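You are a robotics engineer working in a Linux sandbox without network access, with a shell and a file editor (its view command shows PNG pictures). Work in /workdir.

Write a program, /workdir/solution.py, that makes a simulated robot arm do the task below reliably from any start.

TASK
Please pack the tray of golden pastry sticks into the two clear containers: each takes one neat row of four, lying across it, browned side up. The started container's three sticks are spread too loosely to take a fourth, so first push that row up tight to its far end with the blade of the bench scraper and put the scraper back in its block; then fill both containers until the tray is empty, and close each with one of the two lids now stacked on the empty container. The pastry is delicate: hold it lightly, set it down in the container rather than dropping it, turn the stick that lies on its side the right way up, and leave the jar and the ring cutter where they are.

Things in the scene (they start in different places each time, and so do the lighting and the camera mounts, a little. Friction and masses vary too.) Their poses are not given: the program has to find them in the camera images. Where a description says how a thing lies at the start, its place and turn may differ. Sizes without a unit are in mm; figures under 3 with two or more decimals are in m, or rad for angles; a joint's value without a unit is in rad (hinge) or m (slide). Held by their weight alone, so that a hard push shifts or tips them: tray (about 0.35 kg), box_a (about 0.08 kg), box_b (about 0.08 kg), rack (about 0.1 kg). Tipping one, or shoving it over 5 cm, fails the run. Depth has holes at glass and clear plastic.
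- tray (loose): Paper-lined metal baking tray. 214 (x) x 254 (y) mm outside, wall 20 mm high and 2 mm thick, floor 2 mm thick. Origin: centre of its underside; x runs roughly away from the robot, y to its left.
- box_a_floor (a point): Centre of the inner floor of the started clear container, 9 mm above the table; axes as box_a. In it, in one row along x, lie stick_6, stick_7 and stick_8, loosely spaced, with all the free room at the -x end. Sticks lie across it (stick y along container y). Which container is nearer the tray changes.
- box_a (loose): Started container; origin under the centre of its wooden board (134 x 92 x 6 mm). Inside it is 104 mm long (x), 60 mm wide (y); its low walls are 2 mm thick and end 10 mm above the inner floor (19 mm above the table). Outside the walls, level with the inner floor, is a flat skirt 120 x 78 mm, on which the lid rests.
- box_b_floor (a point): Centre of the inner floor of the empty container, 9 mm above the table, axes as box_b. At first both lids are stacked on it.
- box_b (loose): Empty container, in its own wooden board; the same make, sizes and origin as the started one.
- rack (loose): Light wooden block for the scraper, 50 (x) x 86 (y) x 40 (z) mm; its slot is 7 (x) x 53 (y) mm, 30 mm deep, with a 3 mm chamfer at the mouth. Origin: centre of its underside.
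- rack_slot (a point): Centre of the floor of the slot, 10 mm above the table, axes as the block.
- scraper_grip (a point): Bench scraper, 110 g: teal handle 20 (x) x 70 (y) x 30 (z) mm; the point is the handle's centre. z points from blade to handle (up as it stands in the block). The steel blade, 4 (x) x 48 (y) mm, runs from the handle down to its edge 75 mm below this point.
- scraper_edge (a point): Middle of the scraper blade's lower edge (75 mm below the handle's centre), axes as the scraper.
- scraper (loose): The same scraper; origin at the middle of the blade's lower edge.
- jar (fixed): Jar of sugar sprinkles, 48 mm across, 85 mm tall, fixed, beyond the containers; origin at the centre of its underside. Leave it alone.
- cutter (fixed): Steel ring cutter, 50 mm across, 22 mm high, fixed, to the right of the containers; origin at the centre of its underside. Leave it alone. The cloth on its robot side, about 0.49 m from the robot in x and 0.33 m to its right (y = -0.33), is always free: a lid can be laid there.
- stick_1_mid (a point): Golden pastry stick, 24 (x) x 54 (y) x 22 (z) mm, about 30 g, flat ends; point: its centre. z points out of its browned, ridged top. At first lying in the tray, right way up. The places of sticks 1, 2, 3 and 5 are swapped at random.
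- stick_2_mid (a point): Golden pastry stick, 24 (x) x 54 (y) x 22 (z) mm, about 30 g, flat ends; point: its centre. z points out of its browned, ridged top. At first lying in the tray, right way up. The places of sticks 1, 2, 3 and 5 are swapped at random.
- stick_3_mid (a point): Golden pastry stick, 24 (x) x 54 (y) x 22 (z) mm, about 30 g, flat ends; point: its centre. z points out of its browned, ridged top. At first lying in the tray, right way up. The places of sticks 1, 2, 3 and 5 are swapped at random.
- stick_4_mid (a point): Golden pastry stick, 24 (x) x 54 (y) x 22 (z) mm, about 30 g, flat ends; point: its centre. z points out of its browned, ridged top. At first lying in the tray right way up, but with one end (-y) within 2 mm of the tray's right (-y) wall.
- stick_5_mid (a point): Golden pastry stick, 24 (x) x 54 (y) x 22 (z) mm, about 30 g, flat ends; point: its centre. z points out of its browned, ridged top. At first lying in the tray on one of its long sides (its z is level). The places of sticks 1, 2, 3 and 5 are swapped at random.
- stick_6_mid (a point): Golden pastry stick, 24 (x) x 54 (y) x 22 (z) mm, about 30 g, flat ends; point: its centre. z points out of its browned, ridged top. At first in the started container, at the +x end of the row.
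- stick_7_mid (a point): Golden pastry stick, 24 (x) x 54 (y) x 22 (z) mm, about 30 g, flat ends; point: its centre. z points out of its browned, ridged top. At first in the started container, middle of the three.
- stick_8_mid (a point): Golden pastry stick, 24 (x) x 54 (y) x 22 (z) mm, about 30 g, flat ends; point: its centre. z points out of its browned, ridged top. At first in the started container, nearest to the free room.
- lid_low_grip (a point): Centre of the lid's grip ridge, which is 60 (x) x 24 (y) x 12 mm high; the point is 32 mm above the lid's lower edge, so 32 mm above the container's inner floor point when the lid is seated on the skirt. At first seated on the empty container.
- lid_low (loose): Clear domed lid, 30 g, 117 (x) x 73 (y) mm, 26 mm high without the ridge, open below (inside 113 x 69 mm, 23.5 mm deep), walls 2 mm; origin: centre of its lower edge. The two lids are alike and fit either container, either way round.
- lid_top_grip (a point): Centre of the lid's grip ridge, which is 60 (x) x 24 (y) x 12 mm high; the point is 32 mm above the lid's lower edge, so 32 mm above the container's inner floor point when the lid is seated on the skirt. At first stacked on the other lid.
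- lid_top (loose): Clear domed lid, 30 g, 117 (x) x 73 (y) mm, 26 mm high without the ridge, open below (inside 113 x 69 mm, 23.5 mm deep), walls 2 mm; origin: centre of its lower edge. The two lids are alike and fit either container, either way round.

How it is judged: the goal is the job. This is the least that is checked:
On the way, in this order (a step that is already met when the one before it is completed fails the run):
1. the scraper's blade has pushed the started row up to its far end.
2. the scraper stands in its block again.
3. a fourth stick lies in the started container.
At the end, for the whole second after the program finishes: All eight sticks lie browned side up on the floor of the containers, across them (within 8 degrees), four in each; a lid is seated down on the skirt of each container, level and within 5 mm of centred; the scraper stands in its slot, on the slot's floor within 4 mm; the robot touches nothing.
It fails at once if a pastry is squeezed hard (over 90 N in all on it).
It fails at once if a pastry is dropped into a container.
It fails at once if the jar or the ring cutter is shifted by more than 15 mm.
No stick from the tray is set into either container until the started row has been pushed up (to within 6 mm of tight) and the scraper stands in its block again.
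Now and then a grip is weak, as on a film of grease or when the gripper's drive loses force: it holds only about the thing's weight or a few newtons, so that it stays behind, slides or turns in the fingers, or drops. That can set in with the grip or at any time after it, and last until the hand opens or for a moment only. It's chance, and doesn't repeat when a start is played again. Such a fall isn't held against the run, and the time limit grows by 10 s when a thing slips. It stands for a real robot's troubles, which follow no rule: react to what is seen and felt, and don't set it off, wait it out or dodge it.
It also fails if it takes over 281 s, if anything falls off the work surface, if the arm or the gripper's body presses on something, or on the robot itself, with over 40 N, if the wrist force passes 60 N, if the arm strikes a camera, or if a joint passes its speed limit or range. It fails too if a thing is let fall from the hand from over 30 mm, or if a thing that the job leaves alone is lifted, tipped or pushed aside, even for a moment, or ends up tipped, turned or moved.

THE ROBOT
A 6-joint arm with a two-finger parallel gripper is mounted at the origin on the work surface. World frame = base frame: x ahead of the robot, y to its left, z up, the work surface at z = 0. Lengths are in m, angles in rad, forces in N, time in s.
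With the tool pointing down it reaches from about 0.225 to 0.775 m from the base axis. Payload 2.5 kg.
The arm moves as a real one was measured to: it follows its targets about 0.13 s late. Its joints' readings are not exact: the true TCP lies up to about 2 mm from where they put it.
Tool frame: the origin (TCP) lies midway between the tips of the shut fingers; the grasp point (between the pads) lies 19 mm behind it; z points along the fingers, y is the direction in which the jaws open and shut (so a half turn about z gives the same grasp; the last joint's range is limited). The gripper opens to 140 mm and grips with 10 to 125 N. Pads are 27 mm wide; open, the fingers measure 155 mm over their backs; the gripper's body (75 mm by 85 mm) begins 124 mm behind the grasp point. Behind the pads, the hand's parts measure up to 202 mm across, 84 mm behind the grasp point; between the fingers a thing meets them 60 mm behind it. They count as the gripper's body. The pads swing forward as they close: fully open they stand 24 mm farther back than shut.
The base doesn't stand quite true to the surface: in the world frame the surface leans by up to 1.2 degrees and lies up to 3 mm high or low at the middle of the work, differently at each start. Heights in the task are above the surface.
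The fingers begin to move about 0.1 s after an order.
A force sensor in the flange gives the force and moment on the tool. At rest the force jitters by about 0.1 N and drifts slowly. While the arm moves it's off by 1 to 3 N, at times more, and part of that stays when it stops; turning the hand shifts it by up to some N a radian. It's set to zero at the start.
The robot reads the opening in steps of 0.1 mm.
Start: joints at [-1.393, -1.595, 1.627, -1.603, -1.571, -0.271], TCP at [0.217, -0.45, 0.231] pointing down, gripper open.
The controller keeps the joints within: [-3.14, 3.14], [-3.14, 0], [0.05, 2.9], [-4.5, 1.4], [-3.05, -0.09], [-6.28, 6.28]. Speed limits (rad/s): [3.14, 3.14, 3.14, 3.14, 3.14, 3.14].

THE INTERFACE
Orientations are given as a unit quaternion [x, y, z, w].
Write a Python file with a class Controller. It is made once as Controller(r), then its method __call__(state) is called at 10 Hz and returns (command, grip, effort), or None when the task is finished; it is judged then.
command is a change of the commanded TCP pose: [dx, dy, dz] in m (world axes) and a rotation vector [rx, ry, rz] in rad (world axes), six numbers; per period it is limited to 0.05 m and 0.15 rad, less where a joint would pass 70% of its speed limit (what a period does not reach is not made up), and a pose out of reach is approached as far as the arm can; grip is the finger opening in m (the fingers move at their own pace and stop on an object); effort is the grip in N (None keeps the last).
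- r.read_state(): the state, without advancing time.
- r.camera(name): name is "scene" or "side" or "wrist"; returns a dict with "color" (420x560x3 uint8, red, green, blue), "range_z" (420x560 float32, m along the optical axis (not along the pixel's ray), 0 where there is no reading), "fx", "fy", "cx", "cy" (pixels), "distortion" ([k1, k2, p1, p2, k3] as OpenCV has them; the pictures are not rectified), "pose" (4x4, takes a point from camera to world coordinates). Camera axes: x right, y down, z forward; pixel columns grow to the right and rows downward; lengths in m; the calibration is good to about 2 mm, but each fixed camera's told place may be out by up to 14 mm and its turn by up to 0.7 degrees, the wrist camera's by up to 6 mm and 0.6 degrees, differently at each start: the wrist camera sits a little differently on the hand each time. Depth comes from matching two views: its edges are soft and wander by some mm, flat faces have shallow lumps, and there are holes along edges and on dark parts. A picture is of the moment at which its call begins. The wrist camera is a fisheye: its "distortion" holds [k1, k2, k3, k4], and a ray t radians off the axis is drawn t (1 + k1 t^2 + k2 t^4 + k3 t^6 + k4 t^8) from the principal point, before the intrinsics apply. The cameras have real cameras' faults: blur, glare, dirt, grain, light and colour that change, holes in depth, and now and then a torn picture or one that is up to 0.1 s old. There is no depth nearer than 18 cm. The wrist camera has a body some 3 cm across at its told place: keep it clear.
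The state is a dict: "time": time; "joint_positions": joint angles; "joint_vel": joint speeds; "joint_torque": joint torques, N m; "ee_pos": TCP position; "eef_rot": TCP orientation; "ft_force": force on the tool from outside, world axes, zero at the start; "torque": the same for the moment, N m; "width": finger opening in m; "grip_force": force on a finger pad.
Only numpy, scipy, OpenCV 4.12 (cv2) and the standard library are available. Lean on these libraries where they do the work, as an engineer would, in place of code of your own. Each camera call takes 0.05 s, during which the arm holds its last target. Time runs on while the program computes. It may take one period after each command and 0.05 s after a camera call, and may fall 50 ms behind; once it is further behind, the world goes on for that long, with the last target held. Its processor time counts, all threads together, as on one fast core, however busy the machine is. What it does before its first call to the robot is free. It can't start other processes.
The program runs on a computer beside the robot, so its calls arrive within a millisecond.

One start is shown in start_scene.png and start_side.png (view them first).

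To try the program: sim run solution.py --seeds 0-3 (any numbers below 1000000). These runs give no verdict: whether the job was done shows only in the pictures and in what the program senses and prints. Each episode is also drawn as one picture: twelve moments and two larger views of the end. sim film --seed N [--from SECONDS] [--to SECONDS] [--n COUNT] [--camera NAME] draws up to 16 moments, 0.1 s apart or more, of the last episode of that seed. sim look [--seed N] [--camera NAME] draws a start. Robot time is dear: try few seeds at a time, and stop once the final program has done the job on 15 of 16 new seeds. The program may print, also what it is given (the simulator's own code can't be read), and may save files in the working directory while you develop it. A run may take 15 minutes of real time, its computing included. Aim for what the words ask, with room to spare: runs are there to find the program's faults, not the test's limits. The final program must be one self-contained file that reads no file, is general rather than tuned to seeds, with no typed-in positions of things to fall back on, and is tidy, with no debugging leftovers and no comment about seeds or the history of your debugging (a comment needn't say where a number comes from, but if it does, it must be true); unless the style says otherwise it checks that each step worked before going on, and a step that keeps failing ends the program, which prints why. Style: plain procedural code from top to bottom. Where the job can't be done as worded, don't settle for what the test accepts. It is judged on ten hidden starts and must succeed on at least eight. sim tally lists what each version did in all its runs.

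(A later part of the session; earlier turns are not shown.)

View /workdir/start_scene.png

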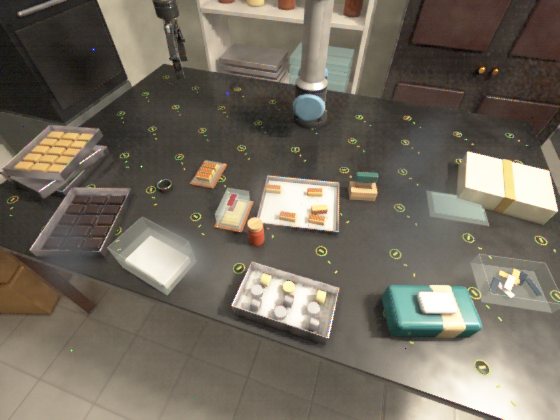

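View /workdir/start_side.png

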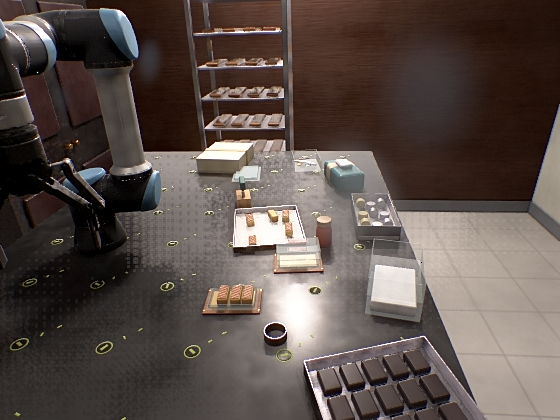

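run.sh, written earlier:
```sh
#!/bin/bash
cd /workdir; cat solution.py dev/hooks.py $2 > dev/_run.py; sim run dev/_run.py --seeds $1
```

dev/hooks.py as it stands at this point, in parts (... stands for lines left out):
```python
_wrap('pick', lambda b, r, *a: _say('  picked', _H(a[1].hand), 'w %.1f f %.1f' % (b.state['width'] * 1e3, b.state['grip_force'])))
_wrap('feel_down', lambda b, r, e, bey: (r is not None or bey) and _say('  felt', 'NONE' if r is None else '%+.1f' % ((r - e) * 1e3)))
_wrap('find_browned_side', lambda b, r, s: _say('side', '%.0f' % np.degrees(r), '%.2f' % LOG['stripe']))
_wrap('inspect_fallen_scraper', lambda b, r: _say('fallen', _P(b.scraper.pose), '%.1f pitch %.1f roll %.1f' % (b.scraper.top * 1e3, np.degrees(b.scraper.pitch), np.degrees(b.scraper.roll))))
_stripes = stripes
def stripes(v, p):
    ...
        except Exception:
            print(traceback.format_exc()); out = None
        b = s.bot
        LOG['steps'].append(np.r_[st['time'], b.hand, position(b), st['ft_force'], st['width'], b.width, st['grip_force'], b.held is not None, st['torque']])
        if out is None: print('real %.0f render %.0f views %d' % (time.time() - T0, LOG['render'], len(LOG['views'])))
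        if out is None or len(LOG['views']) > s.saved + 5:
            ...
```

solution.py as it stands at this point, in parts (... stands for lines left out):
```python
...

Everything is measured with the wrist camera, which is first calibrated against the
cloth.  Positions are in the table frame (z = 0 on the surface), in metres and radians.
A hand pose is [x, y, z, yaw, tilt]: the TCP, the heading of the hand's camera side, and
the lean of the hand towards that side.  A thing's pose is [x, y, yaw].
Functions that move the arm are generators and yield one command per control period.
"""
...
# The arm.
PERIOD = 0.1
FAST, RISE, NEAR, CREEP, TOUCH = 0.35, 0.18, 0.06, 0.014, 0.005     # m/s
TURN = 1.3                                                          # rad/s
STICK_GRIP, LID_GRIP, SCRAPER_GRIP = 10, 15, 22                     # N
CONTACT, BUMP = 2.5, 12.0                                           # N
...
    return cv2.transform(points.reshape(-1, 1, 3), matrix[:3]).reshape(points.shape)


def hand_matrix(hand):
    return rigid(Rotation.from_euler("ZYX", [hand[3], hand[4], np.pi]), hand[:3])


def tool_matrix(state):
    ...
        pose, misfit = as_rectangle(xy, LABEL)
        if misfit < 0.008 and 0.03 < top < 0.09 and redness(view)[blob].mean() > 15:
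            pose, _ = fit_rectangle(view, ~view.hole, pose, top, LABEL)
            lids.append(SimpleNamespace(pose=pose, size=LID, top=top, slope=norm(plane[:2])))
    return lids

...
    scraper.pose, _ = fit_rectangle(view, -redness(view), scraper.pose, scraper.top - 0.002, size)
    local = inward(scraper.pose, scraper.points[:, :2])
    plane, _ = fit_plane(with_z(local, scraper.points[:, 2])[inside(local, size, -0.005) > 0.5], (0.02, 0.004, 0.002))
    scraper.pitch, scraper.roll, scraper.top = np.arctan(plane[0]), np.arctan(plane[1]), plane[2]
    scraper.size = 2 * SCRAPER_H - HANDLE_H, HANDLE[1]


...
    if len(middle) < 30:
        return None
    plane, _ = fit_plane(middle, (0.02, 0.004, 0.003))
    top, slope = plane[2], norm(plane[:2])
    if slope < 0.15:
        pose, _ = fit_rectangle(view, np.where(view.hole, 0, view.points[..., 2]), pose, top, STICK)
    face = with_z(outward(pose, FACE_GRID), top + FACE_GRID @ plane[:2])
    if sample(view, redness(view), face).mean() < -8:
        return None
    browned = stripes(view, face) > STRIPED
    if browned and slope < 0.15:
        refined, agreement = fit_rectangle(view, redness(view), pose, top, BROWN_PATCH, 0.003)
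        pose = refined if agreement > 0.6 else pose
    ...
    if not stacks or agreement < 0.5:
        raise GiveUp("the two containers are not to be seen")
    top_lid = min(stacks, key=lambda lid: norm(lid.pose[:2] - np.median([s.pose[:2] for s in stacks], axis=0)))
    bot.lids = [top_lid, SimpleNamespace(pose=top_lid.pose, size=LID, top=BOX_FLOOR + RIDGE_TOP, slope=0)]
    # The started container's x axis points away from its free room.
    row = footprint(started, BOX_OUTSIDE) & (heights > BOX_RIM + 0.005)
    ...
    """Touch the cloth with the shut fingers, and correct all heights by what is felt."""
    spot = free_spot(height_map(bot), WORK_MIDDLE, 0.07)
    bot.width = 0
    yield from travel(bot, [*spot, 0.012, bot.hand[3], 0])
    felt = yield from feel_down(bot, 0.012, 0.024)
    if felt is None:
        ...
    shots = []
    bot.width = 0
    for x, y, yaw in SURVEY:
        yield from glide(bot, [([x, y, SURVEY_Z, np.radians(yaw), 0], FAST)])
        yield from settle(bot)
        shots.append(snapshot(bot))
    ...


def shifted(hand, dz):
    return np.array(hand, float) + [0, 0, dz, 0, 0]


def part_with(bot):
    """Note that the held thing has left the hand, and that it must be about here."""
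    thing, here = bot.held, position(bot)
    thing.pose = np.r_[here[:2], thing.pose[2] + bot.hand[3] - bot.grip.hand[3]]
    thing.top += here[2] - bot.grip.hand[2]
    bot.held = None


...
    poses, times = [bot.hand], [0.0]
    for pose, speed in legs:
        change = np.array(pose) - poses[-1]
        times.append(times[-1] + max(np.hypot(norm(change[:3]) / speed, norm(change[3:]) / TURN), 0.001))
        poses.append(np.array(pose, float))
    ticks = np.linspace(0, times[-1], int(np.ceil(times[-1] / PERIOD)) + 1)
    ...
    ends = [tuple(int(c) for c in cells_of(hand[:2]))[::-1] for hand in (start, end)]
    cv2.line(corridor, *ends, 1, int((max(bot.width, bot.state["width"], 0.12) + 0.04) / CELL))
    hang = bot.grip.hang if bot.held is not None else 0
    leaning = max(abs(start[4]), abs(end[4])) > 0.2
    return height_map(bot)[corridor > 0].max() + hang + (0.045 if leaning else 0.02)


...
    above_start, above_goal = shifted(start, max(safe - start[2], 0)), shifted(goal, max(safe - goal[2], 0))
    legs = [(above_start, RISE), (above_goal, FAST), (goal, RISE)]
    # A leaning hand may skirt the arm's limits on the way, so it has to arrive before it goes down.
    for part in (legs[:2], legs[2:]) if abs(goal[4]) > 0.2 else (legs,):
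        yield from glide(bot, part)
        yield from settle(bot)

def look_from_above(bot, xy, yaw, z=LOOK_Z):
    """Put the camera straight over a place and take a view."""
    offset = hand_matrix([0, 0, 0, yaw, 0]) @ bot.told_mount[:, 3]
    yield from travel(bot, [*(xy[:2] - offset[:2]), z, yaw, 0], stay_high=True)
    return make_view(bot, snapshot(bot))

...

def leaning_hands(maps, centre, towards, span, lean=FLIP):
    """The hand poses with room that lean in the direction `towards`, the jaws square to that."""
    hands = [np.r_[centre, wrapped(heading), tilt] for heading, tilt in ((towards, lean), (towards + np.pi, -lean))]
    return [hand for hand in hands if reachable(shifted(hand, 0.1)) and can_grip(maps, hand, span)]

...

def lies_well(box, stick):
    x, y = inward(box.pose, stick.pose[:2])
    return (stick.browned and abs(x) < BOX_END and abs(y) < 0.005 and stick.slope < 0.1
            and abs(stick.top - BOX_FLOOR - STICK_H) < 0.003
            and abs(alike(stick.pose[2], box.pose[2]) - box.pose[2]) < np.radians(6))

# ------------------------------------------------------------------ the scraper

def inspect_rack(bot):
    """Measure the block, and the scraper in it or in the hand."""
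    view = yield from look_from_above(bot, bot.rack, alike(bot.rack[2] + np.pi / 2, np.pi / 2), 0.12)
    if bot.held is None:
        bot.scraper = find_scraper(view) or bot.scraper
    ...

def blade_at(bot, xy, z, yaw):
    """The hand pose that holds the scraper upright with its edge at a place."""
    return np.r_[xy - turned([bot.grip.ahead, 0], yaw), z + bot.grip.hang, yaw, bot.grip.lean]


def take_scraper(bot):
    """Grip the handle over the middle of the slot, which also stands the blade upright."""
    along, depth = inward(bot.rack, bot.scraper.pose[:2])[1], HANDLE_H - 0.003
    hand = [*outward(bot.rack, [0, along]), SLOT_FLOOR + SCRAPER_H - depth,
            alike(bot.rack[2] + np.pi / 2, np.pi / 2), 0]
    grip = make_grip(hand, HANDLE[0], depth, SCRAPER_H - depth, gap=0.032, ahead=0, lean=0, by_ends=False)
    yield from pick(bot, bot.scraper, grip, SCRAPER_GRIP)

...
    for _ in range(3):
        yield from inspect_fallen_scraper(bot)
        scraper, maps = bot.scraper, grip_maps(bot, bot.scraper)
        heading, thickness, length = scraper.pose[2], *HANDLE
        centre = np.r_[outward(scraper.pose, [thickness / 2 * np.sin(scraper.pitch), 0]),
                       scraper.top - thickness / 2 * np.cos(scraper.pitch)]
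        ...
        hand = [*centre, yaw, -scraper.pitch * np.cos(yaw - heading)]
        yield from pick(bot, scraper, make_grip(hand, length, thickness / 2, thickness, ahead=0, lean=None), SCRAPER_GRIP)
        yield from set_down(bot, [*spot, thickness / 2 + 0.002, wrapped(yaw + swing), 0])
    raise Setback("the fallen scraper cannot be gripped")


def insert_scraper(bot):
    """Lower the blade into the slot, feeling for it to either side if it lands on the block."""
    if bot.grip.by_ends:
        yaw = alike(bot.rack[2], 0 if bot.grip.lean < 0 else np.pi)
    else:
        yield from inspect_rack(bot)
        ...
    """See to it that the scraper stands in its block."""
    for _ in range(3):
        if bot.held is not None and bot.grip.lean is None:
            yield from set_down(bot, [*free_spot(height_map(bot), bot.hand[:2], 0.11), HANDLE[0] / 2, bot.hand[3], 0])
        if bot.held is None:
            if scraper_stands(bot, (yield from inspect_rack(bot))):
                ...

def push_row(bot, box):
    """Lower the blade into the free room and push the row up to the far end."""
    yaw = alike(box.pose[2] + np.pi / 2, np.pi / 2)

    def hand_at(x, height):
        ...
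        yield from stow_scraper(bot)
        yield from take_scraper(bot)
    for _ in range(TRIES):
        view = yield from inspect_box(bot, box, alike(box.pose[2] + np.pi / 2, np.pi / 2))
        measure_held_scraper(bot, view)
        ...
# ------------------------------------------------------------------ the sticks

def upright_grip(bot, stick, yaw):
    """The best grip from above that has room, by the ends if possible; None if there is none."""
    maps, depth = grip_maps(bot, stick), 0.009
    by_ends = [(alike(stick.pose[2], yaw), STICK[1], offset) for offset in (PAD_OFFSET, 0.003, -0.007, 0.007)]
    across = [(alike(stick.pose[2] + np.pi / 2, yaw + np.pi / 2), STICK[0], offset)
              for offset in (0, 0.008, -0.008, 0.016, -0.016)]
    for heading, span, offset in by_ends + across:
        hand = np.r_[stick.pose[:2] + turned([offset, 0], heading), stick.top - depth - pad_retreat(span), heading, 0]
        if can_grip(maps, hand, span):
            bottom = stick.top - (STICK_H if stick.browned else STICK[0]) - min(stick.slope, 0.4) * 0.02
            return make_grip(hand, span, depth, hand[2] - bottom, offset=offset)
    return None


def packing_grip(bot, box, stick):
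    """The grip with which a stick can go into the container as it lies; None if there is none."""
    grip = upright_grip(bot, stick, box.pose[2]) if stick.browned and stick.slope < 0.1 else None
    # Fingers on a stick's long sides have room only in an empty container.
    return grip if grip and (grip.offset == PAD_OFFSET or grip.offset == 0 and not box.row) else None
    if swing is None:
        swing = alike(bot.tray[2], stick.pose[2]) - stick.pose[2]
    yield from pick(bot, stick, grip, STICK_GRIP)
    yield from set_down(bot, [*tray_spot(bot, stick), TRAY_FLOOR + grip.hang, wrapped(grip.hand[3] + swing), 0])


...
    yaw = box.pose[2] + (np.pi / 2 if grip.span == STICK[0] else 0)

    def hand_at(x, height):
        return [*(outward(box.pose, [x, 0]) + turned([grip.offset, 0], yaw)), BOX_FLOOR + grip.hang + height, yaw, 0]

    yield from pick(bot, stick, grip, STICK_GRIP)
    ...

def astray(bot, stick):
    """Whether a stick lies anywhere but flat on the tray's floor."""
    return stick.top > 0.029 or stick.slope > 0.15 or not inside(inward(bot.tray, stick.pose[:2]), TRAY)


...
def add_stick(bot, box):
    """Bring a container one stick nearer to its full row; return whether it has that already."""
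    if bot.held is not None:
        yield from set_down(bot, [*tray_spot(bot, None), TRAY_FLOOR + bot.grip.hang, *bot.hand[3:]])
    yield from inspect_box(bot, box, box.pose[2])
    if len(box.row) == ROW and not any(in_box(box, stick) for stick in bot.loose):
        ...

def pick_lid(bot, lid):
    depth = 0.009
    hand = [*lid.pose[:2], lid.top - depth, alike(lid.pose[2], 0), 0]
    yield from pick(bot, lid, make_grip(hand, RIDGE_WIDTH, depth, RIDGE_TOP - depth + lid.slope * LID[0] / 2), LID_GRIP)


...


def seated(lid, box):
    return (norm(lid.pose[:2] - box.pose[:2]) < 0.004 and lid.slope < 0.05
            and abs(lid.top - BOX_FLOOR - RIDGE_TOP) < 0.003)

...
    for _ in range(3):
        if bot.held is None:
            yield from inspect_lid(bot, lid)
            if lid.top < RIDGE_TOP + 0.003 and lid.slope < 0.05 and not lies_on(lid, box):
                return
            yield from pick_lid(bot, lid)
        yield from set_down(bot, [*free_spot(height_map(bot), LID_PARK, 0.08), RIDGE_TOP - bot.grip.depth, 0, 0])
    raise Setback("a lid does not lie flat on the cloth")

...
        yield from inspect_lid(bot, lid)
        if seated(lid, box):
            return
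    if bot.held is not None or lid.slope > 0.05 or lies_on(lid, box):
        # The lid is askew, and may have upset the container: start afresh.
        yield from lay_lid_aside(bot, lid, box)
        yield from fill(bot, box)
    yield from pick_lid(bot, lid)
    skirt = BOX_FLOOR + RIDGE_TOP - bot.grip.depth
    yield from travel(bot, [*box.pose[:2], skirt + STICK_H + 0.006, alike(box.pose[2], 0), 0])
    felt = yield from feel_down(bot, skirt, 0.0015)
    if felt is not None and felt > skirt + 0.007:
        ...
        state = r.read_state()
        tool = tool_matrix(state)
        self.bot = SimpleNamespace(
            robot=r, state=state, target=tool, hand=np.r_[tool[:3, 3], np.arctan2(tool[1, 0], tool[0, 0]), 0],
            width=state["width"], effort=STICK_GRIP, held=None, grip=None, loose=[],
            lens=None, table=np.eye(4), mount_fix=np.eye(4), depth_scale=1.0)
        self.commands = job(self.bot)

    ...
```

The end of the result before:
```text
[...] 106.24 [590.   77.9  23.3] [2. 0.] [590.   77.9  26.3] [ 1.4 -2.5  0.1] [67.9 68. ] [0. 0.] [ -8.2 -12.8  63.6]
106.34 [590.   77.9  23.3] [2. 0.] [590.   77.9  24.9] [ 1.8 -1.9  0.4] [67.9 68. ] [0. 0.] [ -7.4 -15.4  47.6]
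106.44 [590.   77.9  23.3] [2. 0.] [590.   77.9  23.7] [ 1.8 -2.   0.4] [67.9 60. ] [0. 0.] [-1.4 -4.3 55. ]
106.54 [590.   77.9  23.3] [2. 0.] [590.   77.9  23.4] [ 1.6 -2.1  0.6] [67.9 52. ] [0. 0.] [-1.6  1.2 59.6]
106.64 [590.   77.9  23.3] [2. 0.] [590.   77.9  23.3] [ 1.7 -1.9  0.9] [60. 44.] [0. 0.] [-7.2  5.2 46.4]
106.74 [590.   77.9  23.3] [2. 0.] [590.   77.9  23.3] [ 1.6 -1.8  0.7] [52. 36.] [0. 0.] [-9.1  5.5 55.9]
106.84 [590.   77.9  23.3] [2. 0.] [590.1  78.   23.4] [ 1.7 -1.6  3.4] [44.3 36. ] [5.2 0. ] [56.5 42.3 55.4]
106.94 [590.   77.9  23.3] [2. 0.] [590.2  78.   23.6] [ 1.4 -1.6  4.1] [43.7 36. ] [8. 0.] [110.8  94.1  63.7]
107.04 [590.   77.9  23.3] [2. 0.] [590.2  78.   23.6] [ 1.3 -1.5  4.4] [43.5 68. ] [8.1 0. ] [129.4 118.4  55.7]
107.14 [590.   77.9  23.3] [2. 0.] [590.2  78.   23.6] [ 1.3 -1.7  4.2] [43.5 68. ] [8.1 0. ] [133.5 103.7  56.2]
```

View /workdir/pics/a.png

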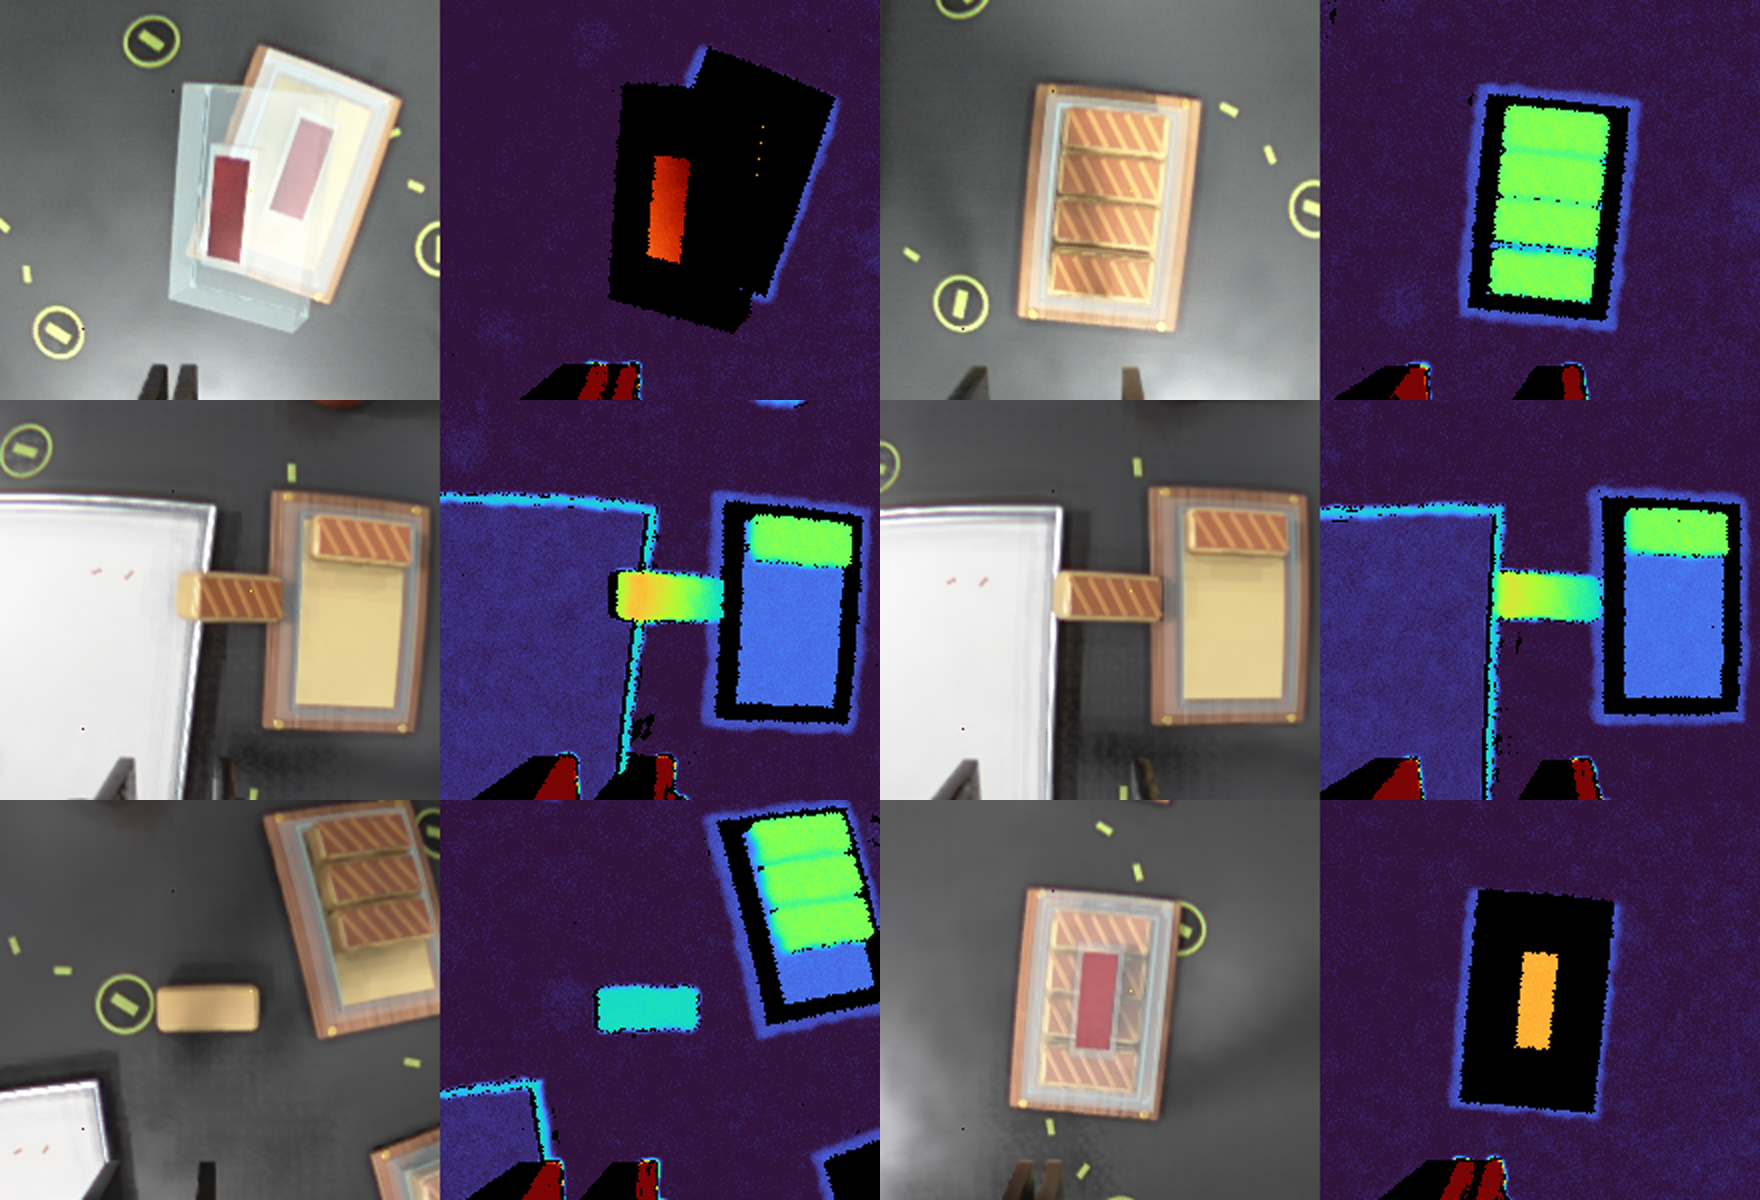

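```bash
cd /workdir; python3 - <<'E'
h=open('solution.py').read()
def rep(a,b,n=1):
    global h
    assert h.count(a)>=1,a
    h=h.replace(a,b)
rep('''A hand pose is [x, y, z, yaw, tilt]: the TCP, the heading of the hand's camera side, and
the lean of the hand towards that side.  A thing's pose is [x, y, yaw].''','''A hand pose is [x, y, z, yaw, tilt, roll]: the TCP, the heading of the hand's camera side,
and the hand's lean towards that side and sideways.  A thing's pose is [x, y, yaw]; `top`
is the height of its upper face, and `slope` that face's rise along the table's x and y.''')
rep('''def hand_matrix(hand):
    return rigid(Rotation.from_euler("ZYX", [hand[3], hand[4], np.pi]), hand[:3])
''','''def hand_pose(xy, z, yaw, tilt=0.0, roll=0.0):
    return np.array([xy[0], xy[1], z, yaw, tilt, roll], float)


def hand_matrix(hand):
    return rigid(Rotation.from_euler("ZYX", hand[3:] + [0, 0, np.pi]), hand[:3])


def level(thing):
    return norm(thing.slope) < 0.07


def hand_on(thing, yaw, below, offset=0.0):
    """The hand pose square to a thing's upper face, the TCP `below` it and `offset` along the heading."""
    normal = np.r_[np.zeros(2) if level(thing) else -turned(thing.slope, -yaw), 1]
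    normal /= norm(normal)
    hand = hand_pose(thing.pose, thing.top, yaw, np.arctan2(normal[0], normal[2]), -np.arcsin(normal[1]))
    hand[:3] = apply(hand_matrix(hand), [offset, 0.0, below])
    return hand
''')
rep("top=top, slope=norm(plane[:2]))","top=top, slope=plane[:2])")
rep("top=BOX_FLOOR + RIDGE_TOP, slope=0)","top=BOX_FLOOR + RIDGE_TOP)")
# sticks
rep('''    top, slope = plane[2], norm(plane[:2])
    if slope < 0.15:
''','''    top, slope = plane[2], turned(plane[:2], pose[2])
    flat = norm(slope) < 0.15
    if flat:
''')
rep("if browned and slope < 0.15:","if browned and flat:")
rep("abs(y) < 0.005 and stick.slope < 0.1","abs(y) < 0.005 and level(stick)")
rep("if stick.browned and stick.slope < 0.1 else None","if stick.browned and level(stick) else None")
rep("stick.top > 0.029 or stick.slope > 0.15 or","stick.top > 0.029 or norm(stick.slope) > 0.15 or")
rep('''        hand = np.r_[stick.pose[:2] + turned([offset, 0], heading), stick.top - depth - pad_retreat(span), heading, 0]
        if can_grip(maps, hand, span):
            bottom = stick.top - (STICK_H if stick.browned else STICK[0]) - min(stick.slope, 0.4) * 0.02
            return make_grip(hand, span, depth, hand[2] - bottom, offset=offset)
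''','''        below = depth + pad_retreat(span)
        hand = hand_on(stick, heading, below, offset)
        if can_grip(maps, hand, span):
            return make_grip(hand, span, depth, (STICK_H if stick.browned else STICK[0]) - below, offset=offset)
''')
rep("    for heading, span, offset in by_ends + across:","    for heading, span, offset in (by_ends + across) if level(stick) else (across + by_ends):")
rep('"""The best grip from above that has room, by the ends if possible; None if there is none."""','"""The best grip from above that has room, by the ends if it lies level; None if there is none."""')
rep("[*tray_spot(bot, stick), TRAY_FLOOR + grip.hang, wrapped(grip.hand[3] + swing), 0]","hand_pose(tray_spot(bot, stick), TRAY_FLOOR + grip.hang, wrapped(grip.hand[3] + swing))")
rep("[*(outward(box.pose, [x, 0]) + turned([grip.offset, 0], yaw)), BOX_FLOOR + grip.hang + height, yaw, 0]","hand_pose(outward(box.pose, [x, 0]) + turned([grip.offset, 0], yaw), BOX_FLOOR + grip.hang + height, yaw)")
rep("[*tray_spot(bot, None), TRAY_FLOOR + bot.grip.hang, *bot.hand[3:]]","hand_pose(tray_spot(bot, None), TRAY_FLOOR + bot.grip.hang, *bot.hand[3:])")
# motion
rep("[*spot, 0.012, bot.hand[3], 0]","hand_pose(spot, 0.012, bot.hand[3])")
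rep("[([x, y, SURVEY_Z, np.radians(yaw), 0], FAST)]","[(hand_pose([x, y], SURVEY_Z, np.radians(yaw)), FAST)]")
rep("return np.array(hand, float) + [0, 0, dz, 0, 0]","return hand + [0, 0, dz, 0, 0, 0]")
rep("norm(change[3:]) / TURN), 0.001))","norm(change[3:] / TURN)), 0.001))")
rep("TURN = 1.3                                                          # rad/s","TURN = np.array([1.3, 0.9, 0.9])                                    # rad/s in yaw, tilt and roll")
rep("    leaning = max(abs(start[4]), abs(end[4])) > 0.2\n","")
rep("(0.045 if leaning else 0.02)","(0.045 if leans(start) or leans(end) else 0.02)")
rep("if abs(goal[4]) > 0.2 else","if leans(goal) else")
rep('''def part_with(''','''def leans(hand):
    return norm(hand[4:]) > 0.2


def part_with(''')
rep("hand_matrix([0, 0, 0, yaw, 0])","hand_matrix(hand_pose([0, 0], 0, yaw))")
rep("[*(xy[:2] - offset[:2]), z, yaw, 0]","hand_pose(xy[:2] - offset[:2], z, yaw)")
rep("hands = [np.r_[centre, wrapped(heading), tilt] for heading, tilt in ((towards, lean), (towards + np.pi, -lean))]","hands = [hand_pose(centre, centre[2], wrapped(heading), tilt)\n             for heading, tilt in ((towards, lean), (towards + np.pi, -lean))]")
rep("hand=np.r_[tool[:3, 3], np.arctan2(tool[1, 0], tool[0, 0]), 0],\n            width=state[\"width\"], effort=STICK_GRIP, held=None, grip=None, loose=[],",
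    "width=state[\"width\"], effort=STICK_GRIP,\n            hand=hand_pose(tool[:, 3], tool[2, 3], np.arctan2(tool[1, 0], tool[0, 0])), held=None, grip=None, loose=[],")
rep('''    thing.top += here[2] - bot.grip.hand[2]
''','''    thing.top, thing.slope = thing.top + here[2] - bot.grip.hand[2], np.zeros(2)
''')
# scraper
rep("return np.r_[xy - turned([bot.grip.ahead, 0], yaw), z + bot.grip.hang, yaw, bot.grip.lean]","return hand_pose(xy - turned([bot.grip.ahead, 0], yaw), z + bot.grip.hang, yaw, bot.grip.lean)")
rep('''    hand = [*outward(bot.rack, [0, along]), SLOT_FLOOR + SCRAPER_H - depth,
            alike(bot.rack[2] + np.pi / 2, np.pi / 2), 0]
    grip = make_grip(hand, HANDLE[0], depth, SCRAPER_H - depth, gap=0.032, ahead=0, lean=0, by_ends=False)''','''    hand = hand_pose(outward(bot.rack, [0, along]), SLOT_FLOOR + SCRAPER_H - depth, jaws_along(bot.rack))
    grip = make_grip(hand, HANDLE[0], depth, SCRAPER_H - depth, gap=0.032, ahead=0, lean=0)''')
rep("alike(bot.rack[2] + np.pi / 2, np.pi / 2)","jaws_along(bot.rack)")
rep("alike(box.pose[2] + np.pi / 2, np.pi / 2)","jaws_along(box.pose)")
rep('''def inspect_rack(''','''def jaws_along(pose):
    """The hand's heading at which its jaws open along a thing's x axis."""
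    return alike(pose[2] + np.pi / 2, np.pi / 2)


def inspect_rack(''')
rep("    scraper.pitch, scraper.roll, scraper.top = np.arctan(plane[0]), np.arctan(plane[1]), plane[2]\n","    scraper.slope, scraper.top = turned(plane[:2], scraper.pose[2]), plane[2]\n")
a=h.index("        heading, thickness, length = scraper.pose[2]"); b=h.index("    raise Setback(\"the fallen scraper cannot")
h=h[:a]+'''        heading, (thickness, length) = scraper.pose[2], HANDLE
        pitch, roll = np.arctan(turned(scraper.slope, -heading))
        square = hand_on(scraper, alike(heading, 0), thickness / 2)
        hands = leaning_hands(maps, square[:3], heading, length, FLIP - pitch) if abs(roll) < 0.05 else []
        if hands:
            hand = min(hands, key=lambda hand: abs(hand[3]))
            grip = make_grip(hand, length, thickness, SCRAPER_H - HANDLE_H / 2, ahead=0, lean=-np.copysign(FLIP, hand[4]))
            return (yield from pick(bot, scraper, grip, SCRAPER_GRIP))
        # It lies askew or hemmed in, so first lay it flat on open cloth.
        spot = free_spot(maps[0], square[:2], 0.11)
        swing = least_swing(heading, leaning_directions(maps, np.r_[spot, thickness / 2], length))
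        yield from pick(bot, scraper, make_grip(square, length, thickness / 2, thickness, lean=None), SCRAPER_GRIP)
        yield from set_down(bot, hand_pose(spot, thickness / 2 + 0.002, wrapped(square[3] + swing)))
'''+h[b:]
rep("    if bot.grip.by_ends:\n","    if bot.grip.span == HANDLE[1]:\n")
rep("[*free_spot(height_map(bot), bot.hand[:2], 0.11), HANDLE[0] / 2, bot.hand[3], 0]","hand_pose(free_spot(height_map(bot), bot.hand[:2], 0.11), HANDLE[0] / 2, bot.hand[3])")
# lids
rep('''    hand = [*lid.pose[:2], lid.top - depth, alike(lid.pose[2], 0), 0]
    yield from pick(bot, lid, make_grip(hand, RIDGE_WIDTH, depth, RIDGE_TOP - depth + lid.slope * LID[0] / 2), LID_GRIP)''','''    grip = make_grip(hand_on(lid, alike(lid.pose[2], 0), depth), RIDGE_WIDTH, depth, RIDGE_TOP - depth, gap=0.024)
    yield from pick(bot, lid, grip, LID_GRIP)''')
rep("< 0.004 and lid.slope < 0.05","< 0.004 and level(lid)")
rep("and lid.slope < 0.05 and not","and level(lid) and not")
rep("or lid.slope > 0.05 or","or not level(lid) or")
rep("[*free_spot(height_map(bot), LID_PARK, 0.08), RIDGE_TOP - bot.grip.depth, 0, 0]","hand_pose(free_spot(height_map(bot), LID_PARK, 0.08), bot.grip.hang, 0)")
rep("skirt = BOX_FLOOR + RIDGE_TOP - bot.grip.depth","skirt = BOX_FLOOR + bot.grip.hang")
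rep("[*box.pose[:2], skirt + STICK_H + 0.006, alike(box.pose[2], 0), 0]","hand_pose(box.pose, skirt + STICK_H + 0.006, alike(box.pose[2], 0))")
open('solution.py','w').write(h)
s=open('dev/hooks.py').read()
s=s.replace("l.slope)","norm(l.slope))").replace("s.slope)","norm(s.slope))").replace("np.degrees(b.scraper.pitch), np.degrees(b.scraper.roll)","*np.degrees(turned(b.scraper.slope, -b.scraper.pose[2]))").replace("st['time'], b.hand, position","st['time'], b.hand[:5], position").replace("st['torque']])","st['torque'], st['joint_vel'], st['joint_positions']])")
open('dev/hooks.py','w').write(s)
E
grep -n "slope" solution.py | head -40
(echo "SALT=0;BUDGET=dict(scraper=1,lid=1,stick=1);PROB=dict(scraper=1,lid=1,stick=.3);WHEN=dict(scraper=(8,130),lid=(4,9),stick=(8,22))"; cat dev/inject_base.py) > dev/inj1.py; time dev/run.sh 20-23 dev/inj1.py
```

```text
7:is the height of its upper face, and `slope` that face's rise along the table's x and y.
90:    return norm(thing.slope) < 0.07
95:    normal = np.r_[np.zeros(2) if level(thing) else -turned(thing.slope, -yaw), 1]
106:def plane_frame(slope_x, slope_y, height):
107:    return rigid(Rotation.from_rotvec([slope_y, -slope_x, 0]), [0, 0, height])
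415:            lids.append(SimpleNamespace(pose=pose, size=LID, top=top, slope=plane[:2]))
453:    """Add to a lying scraper the side that its blade is on, and the slopes of the handle's upper face."""
467:    scraper.slope, scraper.top = turned(plane[:2], scraper.pose[2]), plane[2]
481:    """A stick's exact pose, the height and slope of its upper face, and whether that is browned."""
489:    top, slope = plane[2], turned(plane[:2], pose[2])
490:    flat = norm(slope) < 0.15
500:    return SimpleNamespace(pose=pose, size=STICK, top=top - RIDGES * browned, slope=slope, browned=browned)
711:    thing.top, thing.slope = thing.top + here[2] - bot.grip.hand[2], np.zeros(2)
974:        pitch, roll = np.arctan(turned(scraper.slope, -heading))
1154:    return stick.top > 0.029 or norm(stick.slope) > 0.15 or not inside(inward(bot.tray, stick.pose[:2]), TRAY)
1219:            lid.pose, lid.top, lid.slope = found.pose, found.top, found.slope
seed 20: stopped at 198.68 s: the program stopped with an error, or used up its computing time (198.68 s, 5.13 s of it while the program computed)
  peaks (forces smoothed over 0.04 s; joint_speed as a share of its limit): {'wrist_N': 31.32, 'joint_speed': 0.56}
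  printed:
    Traceback (most recent call last):
      File "/workdir/dev/_run.py", line 1365, in __call__
        out = _C2.__call__(s, st); b = s.bot
      File "/workdir/dev/_run.py", line 1356, in __call__
        s.saved = len(LOG['views']); s.save()
                                     ~~~~~~^^
      File "/workdir/dev/_run.py", line 1347, in save
        pickle.dump(LOG, open(s.name, 'wb'))
        ~~~~~~~~~~~^^^^^^^^^^^^^^^^^^^^^^^^^
    OSError: [Errno 27] File too large
    /workdir/data/run_1799226945_31809139.pkl
      15.8   felt -11.4
      15.8 survey fix [-1.5  0.2 -0.6] tray [474.1 173.8  -2.8] rack [564.  398.8  10.6] [array([535.2, -42. ,   7. ]), array([ 602.1, -316.4,   -3.9])] 7
      18.8 rack [564.9 397.5  10.5] scraper [564.9 397.2  10.3] 100.6
      23.4   picked [564.9 397.3  73.  100.5   0.    0. ] w 19.4 f 16.8
      24.4 ### DROP scraper [552.4 201.8 123.1]
    25 s, pushing the row up: it slipped out of the fingers
      27.0 rack [565.  397.9  10.6] scraper [540.8  30.5  12. ] 150.6
      30.8 fallen [ 480.6   76.7 -114.3] 25.5 pitch -13.7 roll -0.1
      35.2   felt +3.3
    36 s, pushing the row up: it slipped out of the fingers
      38.2 rack [565.  397.9  10.7] scraper [ 482.3   78.8 -114.3] 28.4
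      41.7 fallen [ 472.3   81.1 -115.8] 25.4 pitch -13.2 roll -0.0
      45.9   felt +4.2
    46 s, pushing the row up: the fingers came down on something
      47.8 rack [565.1 397.8  10.6] scraper [ 472.3   81.1 -115.8] 25.4
      51.1 fallen [ 472.5   81.2 -115.8] 25.4 pitch -12.7 roll 0.0
      55.5   felt +3.5
    57 s, pushing the row up: the fingers did not close on it as they should
      58.7 rack [565.  397.9  10.7] scraper [ 472.5   81.2 -115.8] 25.4
      62.1 fallen [ 489.1   71.7 -111. ] 25.3 pitch -12.5 roll -0.2
      67.5   picked [489.8  73.7  15.5  69.  -12.3   0.2] w 68.5 f 22.6
      71.0   felt +1.7
      74.6 fallen [358.3 -63.7 -97.6] 20.5 pitch -0.5 roll -0.0
      80.5   picked [358.3 -63.7  10.5  82.4 -45.5   0. ] w 68.5 f 22.5
      86.1   felt +32.4
      88.4   felt +32.4
      93.0   felt +2.5
      96.1 rack [565.1 398.   10.4] scraper [561.8 396.8  10.8] 100.5
     100.8   picked [565.2 397.4  73.  100.4   0.    0. ] w 19.1 f 22.7
     103.1 box [534.8 -41.1   6.7] row (4.3 0.8 -0) (8.1 0.5 1) (14.1 0.2 -1) loose 4
     107.0   felt +0.7
     110.6 box [535.6 -41.    6.6] row (-0.4 0.9 -0) (0.2 0.6 0) (0.4 0.1 -0) loose 4
     112.8 rack [565.1 397.6  10.6] scraper [561.8 396.8  10.8] 100.5
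     117.1   felt +0.8
     118.8 rack [565.1 397.2  10.5] scraper [568.7 399.2  10.6] 100.5
     121.4 box [535.8 -41.4   6.4] row (-0.5 0.7 -0) (0.0 0.4 0) (0.1 0.1 -0) loose 4
     124.6 stick [409.4  74.   -4.2] 24.6 0.00 True
     129.0   picked [409.4  74.   15.4  85.8   0.   -0. ] w 23.4 f 9.9
     131.8   felt +0.8
     134.5 stick [516.5 145.2   1.8] 24.4 0.01 True
     137.8   picked [514.5 145.1  13.    1.8   0.   -0. ] w 53.3 f 10.6
     142.3   felt +0.6
     144.0 box [535.8 -41.3   6.6] row (-0.5 0.7 -0) (-0.0 0.2 -0) (0.0 -0.2 -0) (3.2 -0.3 0) loose 4
     146.0 lid [ 601.7 -316.3   -3.7] 73.8 0.008
     149.2   picked [ 601.7 -316.3   64.8   -3.7    0.    -0. ] w 22.9 f 15.5
     149.4 ### DROP lid [ 601.2 -314.6   81.9]
    150 s, closing the started container: it slipped out of the fingers
     152.1 lid [ 582.8 -278.3    0.3] 62.9 0.537
     153.1 lid [ 582.3 -278.3    0.5] 63.2 0.538
     157.7   picked [ 584.1 -282.2   55.3    0.5  -12.4  -25.6] w 22.9 f 16.6
     161.4   felt +0.9
     163.2 lid [ 452.9 -330.7    0.1] 39.1 0.009
     164.8 box [535.7 -41.3   6.5] row (-0.6 0.7 -0) (-0.0 0.3 -0) (0.0 -0.1 -0) (3.1 -0.4 -0) loose 4
     168.9   picked [ 452.9 -330.7   30.1    0.1    0.    -0. ] w 22.9 f 15.4
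     173.0   felt +3.8
     174.8 lid [535.7 -41.7   6.4] 47.8 0.003
     176.3 lid [ 601.8 -314.4   -5. ] 47.8 0.003
     179.6   picked [ 601.8 -314.4   38.8   -5.     0.    -0. ] w 22.9 f 15.5
     182.4   felt +1.4
     184.1 lid [ 453.9 -330.5   -0.3] 39.1 0.006
     185.3 box [ 602.1 -315.7   -3.4] row  loose 4
     187.6 stick [436.8 119.5  -3.6] 24.6 0.01 True
     190.8   picked [434.8 119.6  13.2  -3.6   0.   -0. ] w 53.3 f 10.4
     196.6   felt +0.5
     198.5 box [ 602.  -315.8   -3.4] row (0.5 -0.3 -0) loose 3
seed 21: ran (195.87 s, 5.82 s of it while the program computed)
  peaks (forces smoothed over 0.04 s; joint_speed as a share of its limit): {'wrist_N': 14.34, 'joint_speed': 0.51}
  printed:
    /workdir/data/run_1799226945_31808653.pkl
      15.9   felt -11.1
      15.9 survey fix [-0.1  1.3 -0.6] tray [583.8 281.5  17.4] rack [406.6 440.9 -10.2] [array([620.4, -25.3,  -5.4]), array([445.8, -88.8,   2.7])] 8
      18.6 rack [406.3 440.7  -9.8] scraper [406.7 441.   -9.9] 101.2
      23.3   picked [406.4 441.1  73.   80.2   0.    0. ] w 19.1 f 22.7
      26.1 box [620.3 -25.   -5.5] row (4.2 1.1 0) (8.3 0.8 0) (14.9 0.5 -0) loose 5
      30.4   felt +0.5
      34.0 box [621.2 -25.1  -5.5] row (-0.3 1.0 -0) (-0.1 0.9 0) (0.1 0.4 -0) loose 5
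      36.0 ### DROP scraper [415.6 265.7 155.3]
    37 s, putting the scraper back: it slipped out of the fingers
      37.4 rack [407.5 440.7  -8.4] scraper [310.8 403.  -22. ] 20.6
      40.4 fallen [310.6 402.6 157.8] 21.2 pitch 0.4 roll -0.2
      46.0   picked [310.6 402.6  11.2 -22.2 -44.6   0. ] w 68.7 f 22.5
      54.6   felt +0.8
      57.7 rack [407.3 441.1  -8.5] scraper [401.3 442.9  -8.5] 101.0
      60.2 box [621.1 -25.5  -5.5] row (-0.5 0.8 -0) (-0.5 0.4 -1) (-0.2 0.2 -0) loose 5
      62.1 stick [639.2 271.8  21.6] 24.3 0.01 True
      65.5   picked [637.3 271.1  12.8  21.6   0.   -0. ] w 53.5 f 10.5
      70.4   felt +0.5
      72.2 box [621.1 -25.4  -5.6] row (-0.4 1.0 -0) (-0.4 0.7 -0) (-0.3 0.3 0) (2.8 -0.1 1) loose 4
      73.7 lid [446.  -89.2   3. ] 74.1 0.011
      76.9   picked [446.  -89.2  65.1   3.    0.   -0. ] w 22.9 f 15.3
      76.9 ### DROP lid [446.1 -89.2  74.2]
    78 s, closing the started container: it slipped out of the fingers
      79.7 lid [446.6 -90.6   2.5] 73.8 0.017
      83.0   picked [446.6 -90.6  64.8   2.5   0.   -0. ] w 22.9 f 15.4
      87.1   felt +0.7
      88.9 lid [620.6 -25.6  -5.6] 47.7 0.007
      90.3 lid [446.  -89.4   2.7] 48.2 0.010
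      93.5   picked [446.  -89.4  39.2   2.7   0.   -0. ] w 22.9 f 15.3
      96.6   felt +1.5
      98.3 lid [ 489.9 -330.4   -0.2] 39.1 0.017
      99.8 box [446.5 -89.2   2.3] row  loose 4
     101.4 stick [563.4 172.3  16.3] 24.4 0.00 True
     105.7   picked [563.4 172.3  15.1 106.3   0.   -0. ] w 23.4 f 10.1
     110.9   felt +0.6
     113.6 box [446.7 -89.4   2.3] row (0.1 -0.3 -0) loose 3
     115.6 stick [516.2 303.8  15.8] 24.7 0.01 True
     118.8   picked [514.3 303.3  13.2  15.8   0.   -0. ] w 53.3 f 10.5
     124.0   felt +0.9
     125.8 box [446.8 -89.4   2.2] row (0.1 -0.3 -0) (1.7 -0.5 0) loose 2
     128.0 stick [583.3 349.5  14.1] 24.6 0.01 True
     131.2   picked [581.4 349.   13.1  14.1   0.   -0. ] w 53.3 f 10.5
     132.6 ### DROP stick [476.9  43.3  62.4]
    133 s, packing a stick: it slipped out of the fingers
     134.2 box [446.6 -91.5   2.6] row (-0.1 1.1 -0) (1.5 1.0 -0) loose 2
     135.4 stick [448.9 -10.8  -2.6] 22.6 0.00 True
     138.8   picked [446.9 -10.7  11.2  -2.6   0.   -0. ] w 53.3 f 10.5
     143.2   felt +0.9
     144.9 box [446.5 -91.5   2.7] row (-0.2 1.3 -0) (1.0 0.9 -0) (2.3 -0.4 -0) loose 1
     147.3 stick [625.9 360.    0.6] 26.3 0.01 False
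     148.7 side 1 0.87
     153.2   picked [623.9 360.   14.9   0.6   0.   -0. ] w 53.3 f 10.7
     156.5   felt +0.5
     158.1 stick [585.5 280.4 -45.3] 26.2 0.00 False
     159.3 side -45 0.82
     165.7   picked [585.5 280.4  15.2 -45.3  45.    0. ] w 53.3 f 10.6
     170.8   felt +0.4
     173.4 stick [586.5 280.4 -45.1] 24.3 0.01 True
     176.6   picked [585.1 281.8  12.8 -45.1   0.   -0. ] w 53.3 f 10.5
     181.9   felt +0.8
     183.5 box [446.5 -91.5   2.7] row (-0.2 1.2 -0) (1.1 1.1 0) (2.1 -0.4 -0) (2.9 -0.3 0) loose 0
     185.2 lid [ 489.9 -330.4   -0.3] 39.2 0.013
     188.4   picked [ 489.9 -330.4   30.2   -0.3    0.    -0. ] w 22.9 f 15.5
     192.6   felt +1.3
     194.3 lid [446.7 -92.    2.7] 48.2 0.016
    Both containers are packed and closed after 194 s.
    real 389 render 92 views 38
seed 22: stopped at 211.27 s: the program stopped with an error, or used up its computing time (211.27 s, 4.02 s of it while the program computed)
  peaks (forces smoothed over 0.04 s; joint_speed as a share of its limit): {'wrist_N': 12.49, 'joint_speed': 0.51}
  printed:
    Traceback (most recent call last):
      File "/workdir/dev/_run.py", line 1365, in __call__
        out = _C2.__call__(s, st); b = s.bot
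      File "/workdir/dev/_run.py", line 1356, in __call__
        s.saved = len(LOG['views']); s.save()
                                     ~~~~~~^^
      File "/workdir/dev/_run.py", line 1347, in save
        pickle.dump(LOG, open(s.name, 'wb'))
        ~~~~~~~~~~~^^^^^^^^^^^^^^^^^^^^^^^^^
    OSError: [Errno 27] File too large
    /workdir/data/run_1799226945_31810515.pkl
      15.3   felt -8.1
      15.3 survey fix [-1.2 -2.4 -4.6] tray [439.8 251.5   6.2] rack [612.5 320.8  -2.3] [array([441.8,  41.6,   4.7]), array([ 501.4, -107.4,   -6.2])] 6
      18.0 rack [611.1 320.5  -2.8] scraper [611.3 320.2  -2.4] 100.4
      22.6   picked [611.1 320.2  73.   87.2   0.    0. ] w 19.1 f 22.8
      24.8 box [441.8  41.9   4.6] row (4.9 1.1 0) (6.8 0.3 -0) (12.4 0.5 1) loose 4
      29.0   felt +0.7
      32.2 ### DROP scraper [421.5  13.  153.2]
    33 s, pushing the row up: it slipped out of the fingers
      35.0 rack [611.1 320.4  -2.6] scraper [797.7 187.3  -1.7] 37.7
      39.2 fallen [409.3 -78.4 -34.9] 20.5 pitch 0.8 roll -0.3
      43.6   picked [409.3 -78.4  10.5 -34.9   0.   -0. ] w 68.5 f 22.6
      47.8   felt -0.8
      50.8 fallen [ 322.6 -106.1    0.6] 20.7 pitch -0.6 roll -0.2
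      56.3   picked [ 322.6 -106.1   10.7    0.6   45.6    0. ] w 68.5 f 22.5
      61.9   felt +32.8
      64.3   felt +32.8
      68.8   felt +3.0
      71.9 rack [611.2 320.5  -2.7] scraper [618.2 320.2  -2.8] 100.1
      76.6   picked [611.2 320.5  73.   87.3   0.    0. ] w 19.1 f 22.8
      78.8 box [442.7  42.5   3.9] row (-0.3 0.9 0) (-0.1 0.3 0) (0.3 0.2 0) loose 4
      80.7 rack [611.2 320.4  -2.6] scraper [618.2 320.2  -2.8] 100.1
      85.1   felt +0.4
      86.9 rack [611.1 320.6  -2.6] scraper [614.5 319.9  -2.9] 100.4
      89.3 box [442.6  42.3   3.9] row (-0.4 0.9 -0) (-0.3 0.2 0) (0.1 0.0 0) loose 4
      92.5 stick [380.  277.   -3.5] 25.0 0.00 True
      95.8   picked [378.  277.2  13.6  -3.5   0.   -0. ] w 53.3 f 10.4
     100.4   felt NONE
     102.0 box [442.6  42.3   3.9] row (-0.5 0.9 0) (-0.3 0.2 -0) (-0.0 0.1 1) (2.6 -0.2 -0) loose 4
     104.6 lid [ 532.6 -177.2   16.2] 53.2 0.740
     105.7 lid [ 531.6 -176.9   15.1] 53.5 0.815
     110.4   picked [ 530.  -171.5   46.5   15.1    0.8   39.2] w 22.9 f 16.2
     110.5 ### DROP lid [ 530.  -171.4   58.7]
    111 s, closing the started container: it slipped out of the fingers
     112.7 lid [ 534.9 -175.8   16.5] 52.9 0.830
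     113.8 lid [ 532.6 -175.9   17.4] 53.6 0.821
     118.6   picked [ 530.8 -170.5   46.6   17.4    0.7   39.4] w 22.9 f 16.3
     122.2   felt +3.3
     124.0 lid [ 491.  -330.2   -0.2] 39.0 0.008
     125.8 box [442.6  42.4   3.8] row (-0.5 0.9 -0) (-0.3 0.3 -0) (-0.0 0.1 0) (2.6 -0.3 -0) loose 4
     130.1   picked [ 491.  -330.2   30.    -0.2    0.    -0. ] w 22.9 f 15.4
     134.8   felt +1.3
     136.5 lid [442.9  42.    4.2] 48.2 0.002
     137.7 lid [ 505.2 -112.2   -6.8] 48.0 0.004
     140.9   picked [ 505.2 -112.2   39.    -6.8    0.    -0. ] w 23.1 f 15.1
     143.9   felt +1.4
     145.7 lid [ 489.8 -330.4    0.7] 39.0 0.011
     147.2 box [ 503.2 -109.8   -6.7] row  loose 4
     149.0 stick [406.7 148.1   5.2] 24.8 0.00 True
     153.3   picked [406.7 148.1  15.6  95.2   0.   -0. ] w 23.4 f 10.0
     153.8 ### DROP stick [411.7 139.   70.7]
    154 s, packing a stick: it slipped out of the fingers
     156.4 box [ 503.4 -110.    -6.8] row  loose 3
     159.7 stick [438. 108.   2.] 39.7 0.68 False
     165.0   picked [437.5 113.2  32.   92.  -34.2   1.7] w 23.2 f 10.9
     171.0   felt -9.9
     173.7 stick [495.6 316.    9.6] 24.8 0.01 True
     177.0   picked [493.7 315.6  13.3   9.6   0.   -0. ] w 53.3 f 10.7
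     182.7   felt +0.6
     184.5 box [ 503.1 -109.9   -6.7] row (0.1 -0.4 -0) loose 3
     186.6 stick [455.  317.5   7.4] 24.9 0.00 True
     189.9   picked [453.1 317.2  13.4   7.4   0.   -0. ] w 53.3 f 10.4
     195.5   felt +0.6
     197.3 box [ 503.1 -109.9   -6.8] row (-0.1 -0.4 -0) (1.3 -0.2 0) loose 2
     199.1 stick [421.4 216.6   5.6] 24.8 0.01 True
     202.3   picked [419.4 216.4  13.4   5.6   0.   -0. ] w 53.3 f 10.4
     207.7   felt +0.8
     209.3 box [ 503.1 -109.9   -6.7] row (-0.0 -0.4 -0) (1.0 -0.3 0) (1.7 -0.1 -0) loose 1
     211.1 stick [503.6 228.5  10.3] 26.6 0.03 False
seed 23: ran (76.37 s, 2.22 s of it while the program computed)
  peaks (forces smoothed over 0.04 s; joint_speed as a share of its limit): {'wrist_N': 15.91, 'joint_speed': 0.45}
  printed:
    /workdir/data/run_1799226945_31815107.pkl
      16.6   felt -14.3
      16.6 survey fix [-1.4 -2.1  1.9] tray [437.  276.1  20. ] rack [618.  313.6   0.3] [array([ 542.5, -169.3,   -4.2]), array([439.8,  33. ,  -1.9])] 7
      19.3 rack [617.8 313.6   1.9] scraper [617.6 313.5   1.5] 100.3
      24.0   picked [617.8 313.6  73.   91.9   0.    0. ] w 19.1 f 22.8
      25.7 ### DROP scraper [554.7 -55.9 156.1]
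    26 s, pushing the row up: it slipped out of the fingers
      28.9 rack [617.6 313.6   1.1] scraper [ 526.2 -220.6    1.2] 180.6
      33.2 fallen [547.1 -76.3 -61.5] 20.2 pitch -0.6 roll 0.1
      37.9   picked [547.1 -76.3  10.2 -61.5   0.   -0. ] w 68.5 f 22.6
      42.9   felt -1.4
      47.6 fallen [ 619.4   84.2 -149.9] 20.1 pitch 0.2 roll -0.1
      53.6   picked [619.4  84.2  10.1  30.1 -44.8   0. ] w 68.7 f 22.5
      62.0   felt +0.4
      65.0 rack [618.4 313.5   1.5] scraper [611.7 313.2   1.3] 100.2
      69.8   picked [618.4 313.4  73.   91.5   0.    0. ] w 19.1 f 22.8
      72.6 box [ 542.6 -169.6   -3.9] row (5.6 1.3 -0) (9.8 -2.7 -2) loose 5
    73 s, pushing the row up: the started container shows a row of 2
      73.3 box [ 542.6 -169.7   -3.9] row (5.6 1.5 0) (10.0 -2.6 -2) loose 5
    73 s, pushing the row up: the started container shows a row of 2
      74.1 box [ 542.7 -169.7   -3.8] row (6.5 1.6 0) (9.7 -2.8 -2) loose 5
    74 s, pushing the row up: the started container shows a row of 2
      74.8 box [ 542.7 -169.5   -3.8] row (5.1 1.5 -0) (9.7 -2.8 -2) loose 5
    75 s, pushing the row up: the started container shows a row of 2
    Stopped after 75 s: pushing the row up keeps failing: the started container shows a row of 2.
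    real 151 render 48 views 16
seed 20 drawn, picture: /workdir/pics/film_18_20.png
seed 21 drawn, picture: /workdir/pics/film_18_21.png
seed 22 drawn, picture: /workdir/pics/film_18_22.png
seed 23 drawn, picture: /workdir/pics/film_18_23.png
4 run

real	7m18.501s
user	0m0.051s
sys	0m0.014s
```

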